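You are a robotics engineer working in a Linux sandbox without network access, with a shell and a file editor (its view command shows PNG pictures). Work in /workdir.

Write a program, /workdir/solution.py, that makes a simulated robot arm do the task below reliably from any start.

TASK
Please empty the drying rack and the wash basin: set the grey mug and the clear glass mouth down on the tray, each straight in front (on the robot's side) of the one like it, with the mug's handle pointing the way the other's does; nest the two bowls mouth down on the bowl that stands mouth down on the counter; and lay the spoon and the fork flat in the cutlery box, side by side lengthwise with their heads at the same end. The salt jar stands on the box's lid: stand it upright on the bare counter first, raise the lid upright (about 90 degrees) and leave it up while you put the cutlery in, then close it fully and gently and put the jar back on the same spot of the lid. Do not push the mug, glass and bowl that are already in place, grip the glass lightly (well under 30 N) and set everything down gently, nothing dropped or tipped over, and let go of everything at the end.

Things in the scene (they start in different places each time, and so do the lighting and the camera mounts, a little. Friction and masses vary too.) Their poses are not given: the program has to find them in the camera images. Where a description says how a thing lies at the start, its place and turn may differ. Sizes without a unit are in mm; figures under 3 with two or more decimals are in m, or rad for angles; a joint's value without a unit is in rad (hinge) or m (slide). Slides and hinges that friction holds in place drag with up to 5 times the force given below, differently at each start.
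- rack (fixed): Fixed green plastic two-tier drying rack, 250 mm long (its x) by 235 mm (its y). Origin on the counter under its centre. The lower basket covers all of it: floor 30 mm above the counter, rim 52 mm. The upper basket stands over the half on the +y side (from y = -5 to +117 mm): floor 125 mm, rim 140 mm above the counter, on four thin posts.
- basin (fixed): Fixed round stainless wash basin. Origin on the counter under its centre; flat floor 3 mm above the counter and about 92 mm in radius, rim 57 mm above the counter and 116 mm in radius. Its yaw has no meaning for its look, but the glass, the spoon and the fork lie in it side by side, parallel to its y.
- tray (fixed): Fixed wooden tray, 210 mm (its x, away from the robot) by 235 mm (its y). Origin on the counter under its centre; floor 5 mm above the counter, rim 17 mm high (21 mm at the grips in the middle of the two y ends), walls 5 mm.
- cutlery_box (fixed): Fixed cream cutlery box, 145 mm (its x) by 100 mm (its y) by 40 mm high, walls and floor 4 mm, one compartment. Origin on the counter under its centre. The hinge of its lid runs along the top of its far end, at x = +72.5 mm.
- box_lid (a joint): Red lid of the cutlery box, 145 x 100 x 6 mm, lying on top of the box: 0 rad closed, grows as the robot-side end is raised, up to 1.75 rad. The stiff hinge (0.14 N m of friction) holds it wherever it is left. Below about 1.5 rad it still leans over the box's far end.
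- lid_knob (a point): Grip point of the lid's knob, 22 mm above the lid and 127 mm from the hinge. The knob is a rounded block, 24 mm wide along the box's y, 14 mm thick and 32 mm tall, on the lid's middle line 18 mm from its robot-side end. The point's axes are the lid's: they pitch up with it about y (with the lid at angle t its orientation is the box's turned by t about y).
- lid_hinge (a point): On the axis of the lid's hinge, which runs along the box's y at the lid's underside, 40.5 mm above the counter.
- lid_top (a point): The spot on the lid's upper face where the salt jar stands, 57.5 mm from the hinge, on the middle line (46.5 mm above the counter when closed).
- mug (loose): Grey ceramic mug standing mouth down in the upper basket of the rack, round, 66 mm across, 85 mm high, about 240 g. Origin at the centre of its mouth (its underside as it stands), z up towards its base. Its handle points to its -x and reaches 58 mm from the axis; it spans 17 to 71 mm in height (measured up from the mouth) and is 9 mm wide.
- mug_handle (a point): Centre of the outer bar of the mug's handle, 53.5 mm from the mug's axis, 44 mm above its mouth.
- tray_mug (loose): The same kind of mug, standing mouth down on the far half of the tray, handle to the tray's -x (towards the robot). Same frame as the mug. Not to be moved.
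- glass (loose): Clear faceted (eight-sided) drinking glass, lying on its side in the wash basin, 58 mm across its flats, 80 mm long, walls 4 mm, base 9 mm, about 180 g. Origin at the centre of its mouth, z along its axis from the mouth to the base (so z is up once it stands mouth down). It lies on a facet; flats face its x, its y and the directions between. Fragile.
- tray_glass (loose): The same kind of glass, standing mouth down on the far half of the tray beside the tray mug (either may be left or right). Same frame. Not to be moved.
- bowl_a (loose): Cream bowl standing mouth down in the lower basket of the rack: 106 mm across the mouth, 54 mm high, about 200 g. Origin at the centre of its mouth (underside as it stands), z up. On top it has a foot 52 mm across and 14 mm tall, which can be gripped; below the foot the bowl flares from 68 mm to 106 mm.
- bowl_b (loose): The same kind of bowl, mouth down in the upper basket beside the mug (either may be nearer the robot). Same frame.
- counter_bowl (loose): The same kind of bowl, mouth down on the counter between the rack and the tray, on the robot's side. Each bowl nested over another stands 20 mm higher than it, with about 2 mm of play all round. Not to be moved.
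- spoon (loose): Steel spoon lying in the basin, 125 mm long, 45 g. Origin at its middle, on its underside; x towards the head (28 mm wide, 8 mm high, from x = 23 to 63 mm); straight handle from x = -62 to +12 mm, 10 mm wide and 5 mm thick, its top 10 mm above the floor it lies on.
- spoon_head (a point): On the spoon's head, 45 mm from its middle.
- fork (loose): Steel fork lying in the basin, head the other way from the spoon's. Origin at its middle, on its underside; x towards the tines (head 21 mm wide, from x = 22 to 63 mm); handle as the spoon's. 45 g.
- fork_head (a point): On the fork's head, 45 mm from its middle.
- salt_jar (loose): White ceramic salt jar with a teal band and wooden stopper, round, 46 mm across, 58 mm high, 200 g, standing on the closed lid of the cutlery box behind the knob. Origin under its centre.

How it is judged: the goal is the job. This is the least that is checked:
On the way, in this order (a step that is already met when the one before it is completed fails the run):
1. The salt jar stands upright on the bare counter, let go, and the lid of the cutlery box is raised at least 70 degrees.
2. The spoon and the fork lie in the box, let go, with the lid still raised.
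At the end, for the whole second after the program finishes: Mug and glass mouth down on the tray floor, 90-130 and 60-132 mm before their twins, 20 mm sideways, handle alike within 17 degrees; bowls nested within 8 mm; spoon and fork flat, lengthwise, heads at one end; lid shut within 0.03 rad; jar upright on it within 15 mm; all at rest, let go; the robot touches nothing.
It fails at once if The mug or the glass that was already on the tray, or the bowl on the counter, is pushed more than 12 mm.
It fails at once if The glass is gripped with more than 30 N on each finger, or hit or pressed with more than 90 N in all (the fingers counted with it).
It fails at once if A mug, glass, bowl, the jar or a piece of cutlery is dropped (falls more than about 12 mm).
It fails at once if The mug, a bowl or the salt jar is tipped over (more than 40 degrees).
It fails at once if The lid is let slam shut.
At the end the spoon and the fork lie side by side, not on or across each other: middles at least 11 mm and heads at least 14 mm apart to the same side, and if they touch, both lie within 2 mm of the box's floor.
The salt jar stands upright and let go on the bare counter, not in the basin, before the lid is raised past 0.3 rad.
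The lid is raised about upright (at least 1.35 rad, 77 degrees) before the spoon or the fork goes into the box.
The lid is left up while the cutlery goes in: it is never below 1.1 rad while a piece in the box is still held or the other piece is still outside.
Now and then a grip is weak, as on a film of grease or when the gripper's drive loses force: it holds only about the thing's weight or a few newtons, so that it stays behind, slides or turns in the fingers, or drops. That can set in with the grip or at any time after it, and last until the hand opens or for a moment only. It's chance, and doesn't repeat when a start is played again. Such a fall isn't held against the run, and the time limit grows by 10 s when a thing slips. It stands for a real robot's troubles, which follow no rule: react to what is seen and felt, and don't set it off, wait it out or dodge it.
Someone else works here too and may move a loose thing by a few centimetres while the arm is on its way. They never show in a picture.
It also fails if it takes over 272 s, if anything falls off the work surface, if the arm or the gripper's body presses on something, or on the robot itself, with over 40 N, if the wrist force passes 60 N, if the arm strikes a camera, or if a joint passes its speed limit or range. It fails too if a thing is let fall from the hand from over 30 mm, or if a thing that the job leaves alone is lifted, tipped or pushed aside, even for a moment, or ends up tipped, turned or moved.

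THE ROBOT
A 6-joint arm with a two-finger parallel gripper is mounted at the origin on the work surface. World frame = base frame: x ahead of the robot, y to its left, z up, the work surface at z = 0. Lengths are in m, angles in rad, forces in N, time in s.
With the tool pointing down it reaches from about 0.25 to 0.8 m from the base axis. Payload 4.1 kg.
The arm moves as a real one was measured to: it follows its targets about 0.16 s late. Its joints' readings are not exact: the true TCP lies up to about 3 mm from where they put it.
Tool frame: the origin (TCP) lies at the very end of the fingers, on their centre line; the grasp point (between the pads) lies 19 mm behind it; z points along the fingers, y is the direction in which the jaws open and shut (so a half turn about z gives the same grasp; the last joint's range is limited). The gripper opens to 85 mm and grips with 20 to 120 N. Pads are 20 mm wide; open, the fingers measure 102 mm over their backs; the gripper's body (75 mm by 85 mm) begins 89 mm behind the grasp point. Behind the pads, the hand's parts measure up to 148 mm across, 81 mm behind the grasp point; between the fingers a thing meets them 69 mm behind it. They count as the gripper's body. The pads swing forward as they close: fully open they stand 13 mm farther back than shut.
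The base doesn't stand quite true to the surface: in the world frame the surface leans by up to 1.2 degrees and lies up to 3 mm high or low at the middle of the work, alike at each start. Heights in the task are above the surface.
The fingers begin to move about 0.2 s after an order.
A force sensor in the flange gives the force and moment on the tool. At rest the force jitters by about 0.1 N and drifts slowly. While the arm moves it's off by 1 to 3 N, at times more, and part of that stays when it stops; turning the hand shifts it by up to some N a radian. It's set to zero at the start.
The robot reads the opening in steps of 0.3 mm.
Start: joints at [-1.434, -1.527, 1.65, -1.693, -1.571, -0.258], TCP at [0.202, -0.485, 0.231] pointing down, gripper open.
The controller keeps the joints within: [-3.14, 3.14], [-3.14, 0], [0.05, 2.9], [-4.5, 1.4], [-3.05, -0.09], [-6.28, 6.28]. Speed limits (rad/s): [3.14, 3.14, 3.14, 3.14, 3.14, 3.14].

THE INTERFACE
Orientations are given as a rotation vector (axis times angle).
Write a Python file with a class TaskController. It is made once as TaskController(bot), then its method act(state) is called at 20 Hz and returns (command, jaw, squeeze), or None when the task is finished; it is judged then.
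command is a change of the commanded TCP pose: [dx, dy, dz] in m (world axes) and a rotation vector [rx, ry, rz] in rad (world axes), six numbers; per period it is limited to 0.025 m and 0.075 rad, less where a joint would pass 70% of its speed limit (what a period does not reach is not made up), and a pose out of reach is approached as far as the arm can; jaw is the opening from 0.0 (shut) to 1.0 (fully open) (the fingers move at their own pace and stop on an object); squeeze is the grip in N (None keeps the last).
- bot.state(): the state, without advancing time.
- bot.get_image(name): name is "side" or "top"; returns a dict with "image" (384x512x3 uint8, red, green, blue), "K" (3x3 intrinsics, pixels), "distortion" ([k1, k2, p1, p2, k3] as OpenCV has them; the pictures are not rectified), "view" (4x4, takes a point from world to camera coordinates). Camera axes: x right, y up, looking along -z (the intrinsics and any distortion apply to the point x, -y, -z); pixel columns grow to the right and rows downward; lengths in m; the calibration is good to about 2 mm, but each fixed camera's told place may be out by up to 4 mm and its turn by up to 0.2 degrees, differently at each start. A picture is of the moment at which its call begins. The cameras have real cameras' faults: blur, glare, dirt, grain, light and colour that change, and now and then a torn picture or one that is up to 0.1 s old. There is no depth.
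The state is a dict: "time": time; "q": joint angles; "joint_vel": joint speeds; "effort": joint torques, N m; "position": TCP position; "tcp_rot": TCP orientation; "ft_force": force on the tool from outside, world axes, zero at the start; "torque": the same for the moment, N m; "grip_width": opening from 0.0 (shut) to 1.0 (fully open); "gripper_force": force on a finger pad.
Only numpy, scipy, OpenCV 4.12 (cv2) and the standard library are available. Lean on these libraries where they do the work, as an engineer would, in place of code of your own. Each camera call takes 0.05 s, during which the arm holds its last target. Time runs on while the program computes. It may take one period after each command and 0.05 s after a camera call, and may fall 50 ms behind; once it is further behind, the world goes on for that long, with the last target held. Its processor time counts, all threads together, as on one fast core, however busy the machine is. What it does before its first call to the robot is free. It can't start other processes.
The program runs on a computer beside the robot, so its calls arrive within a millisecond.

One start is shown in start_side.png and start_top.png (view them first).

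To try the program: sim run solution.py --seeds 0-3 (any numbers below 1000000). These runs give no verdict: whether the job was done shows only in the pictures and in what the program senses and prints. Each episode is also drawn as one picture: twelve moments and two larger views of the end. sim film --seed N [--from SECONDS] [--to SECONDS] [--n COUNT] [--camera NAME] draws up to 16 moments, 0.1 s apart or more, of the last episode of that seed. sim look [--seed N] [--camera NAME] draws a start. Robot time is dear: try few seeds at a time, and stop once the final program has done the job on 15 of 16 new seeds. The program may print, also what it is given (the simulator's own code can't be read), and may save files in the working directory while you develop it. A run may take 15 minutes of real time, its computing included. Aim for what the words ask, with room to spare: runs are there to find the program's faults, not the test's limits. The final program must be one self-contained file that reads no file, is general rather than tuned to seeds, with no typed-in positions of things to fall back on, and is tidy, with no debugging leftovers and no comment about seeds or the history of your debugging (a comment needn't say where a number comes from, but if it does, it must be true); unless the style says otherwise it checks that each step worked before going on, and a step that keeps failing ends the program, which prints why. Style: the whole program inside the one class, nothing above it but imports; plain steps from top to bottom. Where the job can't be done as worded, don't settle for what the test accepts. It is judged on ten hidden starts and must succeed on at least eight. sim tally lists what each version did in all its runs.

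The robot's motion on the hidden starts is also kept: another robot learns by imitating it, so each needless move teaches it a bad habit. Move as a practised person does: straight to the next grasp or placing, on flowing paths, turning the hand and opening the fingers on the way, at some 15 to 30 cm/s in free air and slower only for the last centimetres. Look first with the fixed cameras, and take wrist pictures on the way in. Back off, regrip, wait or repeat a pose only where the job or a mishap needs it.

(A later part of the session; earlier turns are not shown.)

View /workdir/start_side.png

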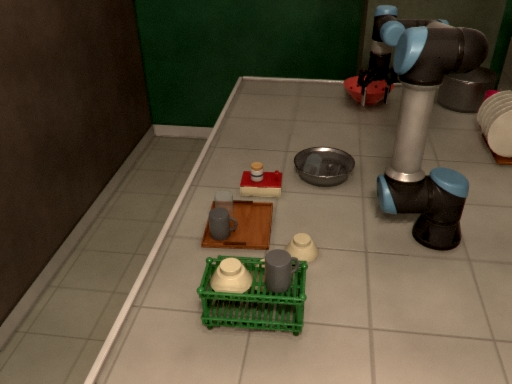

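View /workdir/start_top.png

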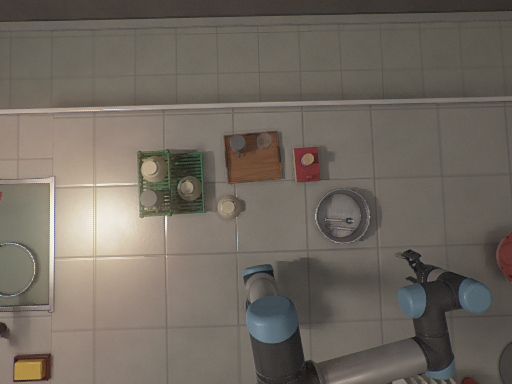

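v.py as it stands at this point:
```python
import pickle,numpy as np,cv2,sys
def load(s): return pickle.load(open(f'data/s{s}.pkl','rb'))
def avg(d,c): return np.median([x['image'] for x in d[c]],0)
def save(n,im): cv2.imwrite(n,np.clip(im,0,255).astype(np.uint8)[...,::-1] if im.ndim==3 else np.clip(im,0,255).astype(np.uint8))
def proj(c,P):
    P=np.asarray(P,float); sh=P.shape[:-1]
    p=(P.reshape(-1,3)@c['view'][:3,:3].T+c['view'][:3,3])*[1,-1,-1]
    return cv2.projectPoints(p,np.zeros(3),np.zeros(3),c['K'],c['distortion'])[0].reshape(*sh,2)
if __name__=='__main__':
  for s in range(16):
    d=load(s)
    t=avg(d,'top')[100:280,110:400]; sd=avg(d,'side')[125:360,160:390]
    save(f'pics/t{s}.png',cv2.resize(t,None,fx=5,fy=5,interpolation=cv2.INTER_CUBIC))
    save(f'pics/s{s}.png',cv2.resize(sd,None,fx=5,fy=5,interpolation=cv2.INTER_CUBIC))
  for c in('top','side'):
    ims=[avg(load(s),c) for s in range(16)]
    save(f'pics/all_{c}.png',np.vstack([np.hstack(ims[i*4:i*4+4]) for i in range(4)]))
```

```bash
cd /workdir; cat > e.py <<'E'
from v import *
import time
from scipy.spatial.transform import Rotation as R
np.set_printoptions(precision=1,suppress=True,linewidth=220)
W=np.eye(4); W[:3,:3]=R.from_rotvec([-.0047,.0177,0]).as_matrix(); W[2,3]=.0068
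def view(fr,name):
    c=fr[0]; im=np.median([f['image'] for f in fr],0).astype(np.float32)
    m=cv2.initUndistortRectifyMap(c['K'],c['distortion'],None,c['K'],(512,384),cv2.CV_32FC1)
    im=np.clip(cv2.remap(im,*m,cv2.INTER_CUBIC),0,255); L=np.log(im+20)
    P=c['K']@np.diag([1,-1,-1])@(c['view']@W)[:3]
    return dict(name=name,im=im,L=L,P=P,gx=cv2.Scharr(L,-1,1,0,scale=1/32),gy=cv2.Scharr(L,-1,0,1,scale=1/32))
def pix(v,p):
    h=np.asarray(p)@v['P'][:,:3].T+v['P'][:,3]; return h[...,:2]/h[...,2:]
def ring(r,*zs,n=32):
    a=(np.arange(n)+.5)*2*np.pi/n
    return np.vstack([np.c_[r*np.cos(a),r*np.sin(a),np.full(n,z)] for z in zs])/1000
def block(xs,ys,zs): return np.array([[x,y,z] for x in xs for y in ys for z in zs])/1000
M=dict(mug=([ring(32.5,85),ring(33,84,0)],(0,-1,1)),
 bowl=([ring(26,54),ring(26,54,40),np.r_[ring(34,40),ring(53,0,2)]],(1,0,-.8)),
 glass=([ring(31.4,0,80,n=8)],(-.5,0,1)),
 lying=([ring(31.4,-40,40,n=8)[:,::-1]+[0,0,.029]],(.3,.5,.4)),
 jar=([ring(20,58),ring(23,0,50)],(0,.5,0)),
 box=([block((-72.5,72.5),(-50,50),(40.5,46.5))],(1,-1,0)),
 tray=([block((-105,105),(-117.5,117.5),(0,17))],(1,0,-1)),
 rack=([block((-125,125),(-5,117.5),(125,140)),block((-125,125),(-117.5,117.5),(30,52))],(-1,1,0)),
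 basin=([ring(116,57)],(-.3,0,0)))
def rz(a): return np.array([[np.cos(a),-np.sin(a),0],[np.sin(a),np.cos(a),0],[0,0,1]])
def outline(v,kind,pose):
    hs=[];P=[];N=[]
    for part in M[kind][0]:
        h=cv2.convexHull(pix(v,part@rz(pose[3]).T+pose[:3]).astype(np.float32))[:,0]
        e=np.roll(h,-1,0)-h; l=np.linalg.norm(e,axis=1); c=np.cumsum(l)
        n=min(int(c[-1]/1.3),80); s=(np.arange(n)+.5)*c[-1]/n; i=np.searchsorted(c,s); t=e[i]/l[i,None]
        p=h[i]+t*(s-c[i]+l[i])[:,None]
        k=[all(cv2.pointPolygonTest(g,tuple(q),True)<-.7 for g in hs) for q in p]
        hs.append(h);P.append(p[k]);N.append((t[:,::-1]*[-1,1])[k])
    return np.vstack(P),np.vstack(N).astype(np.float32)
def score(v,kind,pose,D):
    p,n=outline(v,kind,pose); c=pose[:3]+[0,0,M[kind][0][0][:,2].mean()]
    m=(p[None]+(pix(v,c+D)-pix(v,c))[:,None]).astype(np.float32)
    gx,gy=(cv2.remap(v[k],m,None,cv2.INTER_CUBIC if len(D)<200 else cv2.INTER_LINEAR) for k in('gx','gy'))
    a=gx*n[:,:1]+gy*n[:,1:]; b=gx*n[:,1:]-gy*n[:,:1]
    A=np.sqrt(np.einsum('ijk,ijk->ij',a,a));B=np.sqrt(np.einsum('ijk,ijk->ij',b,b)); s=a@np.float32(M[kind][1])
    return ((A-B+2*s)/(A+B+.15)).mean(1)
def fit(vs,kind,pose,reach,turn=0,step=.004):
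    pose=np.array(pose,float); rx,ry=np.broadcast_to(reach,2); da=.05
    for it in range(3):
        ax=lambda r,s:np.arange(-round(r/s),round(r/s)+1)*s
        D=block(ax(rx,step),ax(ry,step),[0])*1000; As=ax(turn,da)
        S=np.array([np.mean([score(v,kind,pose+[0,0,0,a],D) for v in vs],0) for a in As])
        i,j=np.unravel_index(S.argmax(),S.shape); pose+=np.r_[D[j],As[i]]
        rx=ry=step*1.25; step/=4; turn=da if turn else 0; da/=3
    return pose,S.max()
def at(f,x,y,z,a=0): return np.r_[f[:3]+rz(f[3])@[x,y,z],f[3]+a]
def coarse(v,z,w,size,box=(.25,.85,-.6,.65)):
    X,Y=np.meshgrid(np.arange(box[0],box[1],.005),np.arange(box[2],box[3],.005),indexing='ij')
    L=cv2.remap(v['L'],pix(v,np.dstack([X,Y,X*0+z])).astype(np.float32),None,cv2.INTER_LINEAR)
    L=L-np.median(L,axis=(0,1))
    f=cv2.blur(L@np.float32(w),(size//5,size//5)); i=f.argmax()
    return np.r_[X.flat[i],Y.flat[i],0,0]
def scene(t,s):
    o={}
    o['rack']=fit([t],'rack',coarse(t,.08,(-1,1.5,-.5),240),.05,.3,.006)
    o['box']=fit([t],'box',coarse(t,.046,(1,-2,1),110),.03,.3)
    o['tray']=fit([t],'tray',coarse(t,.01,(1,0,-1),220),.05,.3,.006)
    o['basin']=fit([t],'basin',coarse(t,.03,(-1,-1,1.6),200,(.28,.8,-.55,0)),.08)
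    r=o['rack'][0];tr=o['tray'][0]
    o['mug']=fit([t],'mug',at(r,0,.056,.125),(.09,.04))
    o['bowl_b']=fit([t],'bowl',at(r,0,.056,.125),(.09,.03))
    o['bowl_a']=fit([t],'bowl',at(r,0,-.06,.03),(.09,.03))
    o['bowl_c']=fit([t],'bowl',[tr[0]-.22,(r[1]-.15+tr[1])/2,0,0],(.1,.1))
    o['mug_t']=fit([t],'mug',at(tr,.05,0,.005),(.04,.09))
    m=rz(-tr[3])@(o['mug_t'][0]-tr)[:3]
    o['glass']=fit([t],'glass',at(tr,.05,-np.sign(m[1])*.055,.005),.035)
    o['jar']=fit([t],'jar',at(o['box'][0],.015,0,.0465),.03)
    return o
def draw(v,o,k=4):
    im=cv2.resize(v['im']/np.median(v['im'][130:300,200:380],axis=(0,1))*150,None,fx=k,fy=k,interpolation=cv2.INTER_CUBIC)
    for n,p in o.items():
        for q in outline(v,n.split('_')[0],p[0])[0]: cv2.circle(im,tuple(((q+.5)*k-.5).round().astype(int)),1,(255,255,0),-1)
    return im
if __name__=='__main__':
  T=[];S=[];O={}
  for sd in range(16):
    d=load(sd);t=view(d['top'][:3],'top');s=view(d['side'][:3],'side');t0=time.time();o=scene(t,s);t0=time.time()-t0
    o2={n:fit([s],n.split('_')[0],p[0],.02) for n,p in o.items()}
    print(sd,'%.1fs'%t0,' '.join(f"{n} {o[n][1]:.2f}/{o2[n][1]:.2f}{(o2[n][0]-o[n][0])[:2]*1000}" for n in o))
    rel=lambda a,b:(rz(-o[b][0][3])@(o[a][0]-o[b][0])[:3])[:2]*1000
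    O[sd]=(o,o2,np.r_[rel('mug','rack'),rel('bowl_b','rack'),rel('bowl_a','rack'),rel('mug_t','tray'),rel('glass','tray'),rel('jar','box')])
    T.append(draw(t,o)[480:1000,480:1560]);S.append(draw(s,o2)[560:1440,720:1440])
  for sd in O: print(O[sd][2])
  for sd in O: print(*[O[sd][0][k][0][[0,1,3]]*[1000,1000,57.3] for k in('rack','tray','box','basin','bowl_c')])
  pickle.dump(O,open('data/O.pkl','wb'))
  save('pics/ot.png',np.vstack([np.hstack(T[i*2:i*2+2]) for i in range(4)]));save('pics/os.png',np.vstack([np.hstack(S[i*3:i*3+3]) for i in range(2)]))
E
python3 e.py
```

View /workdir/pics/ot.png

View /workdir/pics/os.png

```text
0 0.3s rack 0.97/0.83[-8.  -0.2] box 1.65/1.23[-5.5  1.5] tray 0.56/0.26[ -1.8 -26.2] basin 0.39/0.61[-11.8   8.2] mug 0.33/0.60[-5.2 -1. ] bowl_b 0.68/0.56[-8.  -1.8] bowl_a 0.72/0.16[-7.2  0.5] bowl_c 0.08/0.41[ 0.8 24.2] mug_t 0.45/0.23[ 1.8 16.8] glass 0.31/0.32[-15.2  26.2] jar 0.92/0.57[-7.5  4.5]
1 0.3s rack 1.16/0.75[ 2.2 -5.8] box 1.85/1.17[  0.2 -11.3] tray 1.18/1.10[-0.5 -8.8] basin 0.50/0.62[ 2.7 -6.2] mug 0.53/0.61[ 1.  -3.2] bowl_b 0.63/0.55[ 0.8 -8. ] bowl_a 0.73/0.23[21.2 15. ] bowl_c 0.43/0.33[ 3.5 -9.5] mug_t 0.47/0.37[ 1.  -8.2] glass 0.78/0.89[ 3.  -6.8] jar 1.01/0.56[ 1.  -6.8]
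2 0.3s rack 0.88/0.63[1.8 3.8] box 1.72/1.29[4.2 4.3] tray 1.07/0.85[1.5 5.3] basin 0.52/0.67[ 8.2 11.3] mug 0.49/0.57[4.8 4. ] bowl_b 0.46/0.28[-1.5 14.2] bowl_a 0.56/0.23[16.2 14. ] bowl_c 0.43/0.34[3.2 6.8] mug_t 0.56/0.36[0.2 5. ] glass 1.10/1.10[4.2 6. ] jar 0.89/0.67[3.8 9. ]
3 0.4s rack 1.01/0.82[3.2 3. ] box 1.66/1.25[2.  3.5] tray 1.07/0.84[3.2 5.8] basin 0.43/0.71[ 5.  11.5] mug 0.47/0.68[5.2 7.3] bowl_b 0.66/0.60[0.2 1.5] bowl_a 0.74/0.37[26.2 17. ] bowl_c 0.42/0.27[3.7 6.5] mug_t 0.66/0.46[3.2 2.5] glass 0.97/0.87[4.  4.3] jar 0.93/0.65[3.  7.5]
4 0.3s rack 0.85/0.81[ 0.  -3.5] box 1.73/1.30[ -1.5 -11. ] tray 1.23/0.85[ 0.5 -3.8] basin 0.25/0.67[15.8 -9.8] mug 0.55/0.78[ 1.5 -3.3] bowl_b 0.37/0.51[-0.8 -3.2] bowl_a 0.52/0.10[17.8 -0.5] bowl_c 0.41/0.29[-1.  -3.5] mug_t 0.52/0.40[1.5 0.3] glass 1.29/0.46[-2.   0.3] jar 0.95/0.61[-2.  -2.5]
5 0.3s rack 1.11/0.78[0.5 1.2] box 1.79/1.41[ 1.  -1.5] tray 1.16/0.87[2.2 2.3] basin 0.44/0.66[10.  2.] mug 0.47/0.53[1.5 2.8] bowl_b 0.54/0.42[ 1.5 -3.8] bowl_a 0.75/0.15[ 5.2 19. ] bowl_c 0.48/0.17[-1.3 16.2] mug_t 0.51/0.51[0.5 0. ] glass 0.97/0.32[-0.2  7. ] jar 0.94/0.54[0.8 1.8]
6 0.3s rack 1.04/0.62[5.2 1. ] box 1.73/1.30[ 1.5 -2.5] tray 0.79/0.46[ 2.  26.3] basin 0.39/0.58[0.5 4. ] mug 0.52/0.63[3.  2.2] bowl_b 0.64/0.32[ 3.5 -1.2] bowl_a 0.73/0.10[ 7.5 -1. ] bowl_c 0.42/0.36[0.  4.3] mug_t 0.46/0.26[ 8.2 13.5] glass 0.48/0.40[ -1.5 -12.5] jar 0.94/0.59[-0.2  1.5]
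7 0.3s rack 1.09/0.66[4.8 1.2] box 1.84/1.28[ 3.8 -3.8] tray 1.12/1.19[ 5.2 -1. ] basin 0.44/0.66[8.2 3.8] mug 0.38/0.55[1.5 5.8] bowl_b 0.57/0.45[4.  2.5] bowl_a 0.70/0.16[-20.8  20. ] bowl_c 0.53/0.29[3.8 1.3] mug_t 0.51/0.61[6.8 0.8] glass 1.25/0.39[3.  4.8] jar 0.91/0.56[3.8 0. ]
8 0.3s rack 1.09/0.78[-2.2 -7.5] box 1.65/1.26[ -2.2 -13. ] tray 1.15/1.11[-2.  -8.8] basin 0.38/0.58[-6.5 -8.2] mug 0.56/0.60[-2.5 -1.3] bowl_b 0.56/0.59[-3.5 -9. ] bowl_a 0.70/0.16[ 6.  18.5] bowl_c 0.51/0.34[-2.2 -5.5] mug_t 0.56/0.43[ 3.2 -7.2] glass 0.94/0.64[-2.5 -6. ] jar 0.92/0.70[-2.5 -4.2]
9 0.3s rack 1.02/0.72[-6.  6.] box 1.72/1.20[-2.8 12.5] tray 1.07/1.02[-4.2 10.8] basin 0.44/0.70[ 6.5 15.5] mug 0.42/0.53[-4.8 12.5] bowl_b 0.63/0.54[-4.2  6.2] bowl_a 0.79/0.33[25.5 18.5] bowl_c 0.43/0.39[-3.2 11. ] mug_t 0.53/0.38[-6.2 15.8] glass 0.88/0.85[-2. 12.] jar 0.92/0.55[-4.  16.5]
10 0.3s rack 1.04/0.71[-3.2  3.8] box 1.75/1.21[-1.8  7.5] tray 1.20/1.05[-1.   8.2] basin 0.44/0.77[ 5.  12.5] mug 0.38/0.52[ 0.  10.3] bowl_b 0.61/0.65[-3.8  3.2] bowl_a 0.81/0.08[-12.    1.5] bowl_c 0.45/0.38[-2.   7.8] mug_t 0.64/0.43[-2.2  7.3] glass 1.20/0.36[-2.2 17.5] jar 0.95/0.61[-2.  12.5]
11 0.3s rack 1.17/0.72[ 1.  -0.2] box 1.88/1.26[ 4.  -7.5] tray 1.25/0.95[ 3.2 -3.7] basin 0.38/0.49[ 15.2 -11.8] mug 0.62/0.76[ 1.8 -2.8] bowl_b 0.70/0.62[ 4.  -4.8] bowl_a 0.78/0.51[-6.5 11.5] bowl_c 0.53/0.52[ 3.5 -3.3] mug_t 0.64/0.53[ 5.  -0.3] glass 1.08/0.35[  6.5 -10. ] jar 0.87/0.55[ 5.2 -2.3]
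12 0.3s rack 0.86/0.67[ 9.2 -3.2] box 1.66/1.27[ 8.  -5.2] tray 1.22/1.26[9.8 0.8] basin 0.42/0.55[14.   1.8] mug 0.36/0.63[12.5  1.3] bowl_b 0.39/0.39[ 7.2 -4.5] bowl_a 0.77/0.14[20.5 22. ] bowl_c 0.46/0.44[ 9.  -0.8] mug_t 0.51/0.56[ 9.8 -3.5] glass 1.10/0.38[8.2 5. ] jar 0.95/0.64[ 7.8 -0.5]
13 0.3s rack 0.95/0.75[-5.2 -2.5] box 1.70/1.23[-7.5 -5.3] tray 0.99/1.27[-4.8 -3.8] basin 0.34/0.61[-9.   0.2] mug 0.40/0.60[-1.5 -5. ] bowl_b 0.59/0.56[-6.2 -5. ] bowl_a 0.75/0.14[ 5.  20.2] bowl_c 0.41/0.44[-4.2 -1.3] mug_t 0.51/0.42[-2.  -0.5] glass 0.88/1.14[-4.5 -2.5] jar 0.91/0.64[-5.5  0.3]
14 0.3s rack 1.08/0.80[ 4.5 -4.3] box 1.81/1.25[ 3.2 -9.3] tray 1.01/1.02[ 4.2 -5.8] basin 0.35/0.22[15.2 18. ] mug 0.53/0.59[ 4.2 -2. ] bowl_b 0.62/0.63[ 4.8 -8. ] bowl_a 0.80/0.12[-2.  15.8] bowl_c 0.46/0.30[ 5.2 -5. ] mug_t 0.53/0.43[ 5. -8.] glass 1.03/0.81[ 5. -5.] jar 0.92/0.57[ 3.2 -2.5]
15 0.3s rack 1.17/0.73[-3.8  0.8] box 1.76/1.06[-4.  -2.8] tray 1.13/1.29[-4.2 -3.5] basin 0.42/0.59[ 5.2 -3. ] mug 0.41/0.60[-4.5  1.5] bowl_b 0.64/0.62[-2.5 -2.5] bowl_a 0.78/0.18[-15.5 -18.5] bowl_c 0.45/0.51[-2.2  1.3] mug_t 0.56/0.61[-1.   2.3] glass 1.04/0.35[ 1.5 -5.8] jar 0.88/0.37[-4.2  1.3]
[-59.8  56.8  59.1  57.7  27.5 -59.2  42.8  87.6  77.6 -35.1  13.3  -2.1]
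[-57.7  52.6  61.5  57.   33.5 -57.3  55.2 -55.8  49.2  54.   20.5  -3. ]
[-63.   54.2  58.6  54.1   9.9 -58.6  52.3 -52.5  52.2  57.3  17.7   3. ]
[-62.7  51.4  62.9  57.6  42.9 -57.7  52.  -52.5  54.6  56.8  19.3   0.6]
[ 58.7  54.8 -58.6  56.4  52.4 -60.3  51.9  56.   51.8 -52.5  16.    2.9]
[-61.7  52.5  60.   56.3  -7.  -59.2  53.4  55.   52.3 -56.6  22.2  -1.3]
[ 58.8  52.  -59.3  56.5  48.  -59.7  47.9  53.9  71.9 -36.2  20.2  -2. ]
[-58.4  52.1  58.2  54.1 -38.  -58.7  53.   56.7  51.9 -58.4  16.   -0.5]
[ 54.8  51.7 -60.8  57.7 -20.9 -58.4  46.8  54.2  54.9 -57.   17.8  -2.7]
[-63.6  50.7  58.8  57.4  35.  -58.8  52.3 -55.   50.5  54.8  19.6   2.3]
[-63.2  49.3  56.8  56.4  11.3 -60.1  53.2  56.9  53.5 -53.9  19.2   2.5]
[ 60.9  53.9 -63.2  56.8 -35.9 -60.   51.8  57.2  54.  -52.   21.2   2.3]
[-65.1  52.1  59.8  57.1  47.5 -58.4  53.8  57.7  55.8 -55.3  13.1   3.1]
[-64.9  54.   62.   55.1   6.8 -59.1  50.2 -52.6  52.9  53.3  14.8  -0.3]
[ 58.1  50.8 -60.2  57.8  32.2 -57.5  53.7 -50.6  51.9  56.2  15.2  -4.5]
[-56.7  52.2  60.   56.6 -31.  -58.9  50.5  53.1  52.9 -52.7  16.6   1.6]
[508.6 393.1  -4.8] [ 618.5 -130.7   -1.3] [ 584.8 -191.5   -2.5] [ 421.3 -283.2    0. ] [427.3 149.7   0. ]
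[482.4 330.5   6. ] [627.8  46.1   0.3] [ 607.5 -132.5   -0.3] [ 371.3 -321.5    0. ] [410.8 120.6   0. ]
[517.3 284.8  -6.7] [632.8  14.6  -0.6] [ 544.5 -190.    -0.6] [ 436.  -382.7    0. ] [433.5  53.7   0. ]
[489.3 354.1   2.2] [614.6  88.5  -3.8] [ 595.  -184.7    1.6] [ 425.  -319.2    0. ] [400.1 144.6   0. ]
[529.6 286.   -3.5] [615.1  17.4   1. ] [ 556.3 -176.2    4.1] [ 366.2 -356.2    0. ] [415.1  98.7   0. ]
[502.4 359.4   4.5] [619.4 108.8  -3.2] [ 617.3 -149.5    2.5] [ 440. -365.    0.] [409.6 103.3   0. ]
[491.8 391.1   8.3] [637.6 -91.9   2.5] [ 606.  -157.5    2.2] [ 471.3 -320.5    0. ] [433.4 118.6   0. ]
[460.9 305.6   1.6] [634.6 -18.9  -2.5] [ 584.5 -228.7    0. ] [ 408.5 -345.7    0. ] [434.4 102.6   0. ]
[506.5 365.1   4.5] [585.9  -0.4  -2.9] [ 590.3 -262.2   -1. ] [ 440.8 -382.7    0. ] [403.4 164.6   0. ]
[528.5 342.5   1.3] [652.4   3.9  -4.8] [ 609.3 -194.     2.5] [ 447.  -327.5    0. ] [470.9  93.7   0. ]
[478.1 377.1   1.6] [594.4  53.1  -1.6] [ 599.  -207.     3.5] [ 386.3 -314.5    0. ] [399.4 149.6   0. ]
[481.5 319.3  -8. ] [656.6  47.9   0. ] [ 582.  -227.5   -0.3] [ 358.8 -362.5    0. ] [468.9  34.8   0. ]
[516.5 370.1  -3.2] [575.8 -16.2   0. ] [ 559.  -258.2    2.5] [ 359.5 -361.5    0. ] [396.5 160.4   0. ]
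[501.9 380.1   2.9] [621.3  55.8   3.8] [ 588.3 -219.    -1.3] [ 414.3 -334.     0. ] [410.5 134.7   0. ]
[500.3 369.3   8.6] [654.3  38.1  -4.8] [ 575.8 -198.2    1. ] [ 366.2 -369.5    0. ] [446.   95.7   0. ]
[499.1 341.4  -1.3] [621.6  48.4   3.5] [ 573.3 -209.5    3.8] [ 360. -354.    0.] [432.1  65.6   0. ]
```

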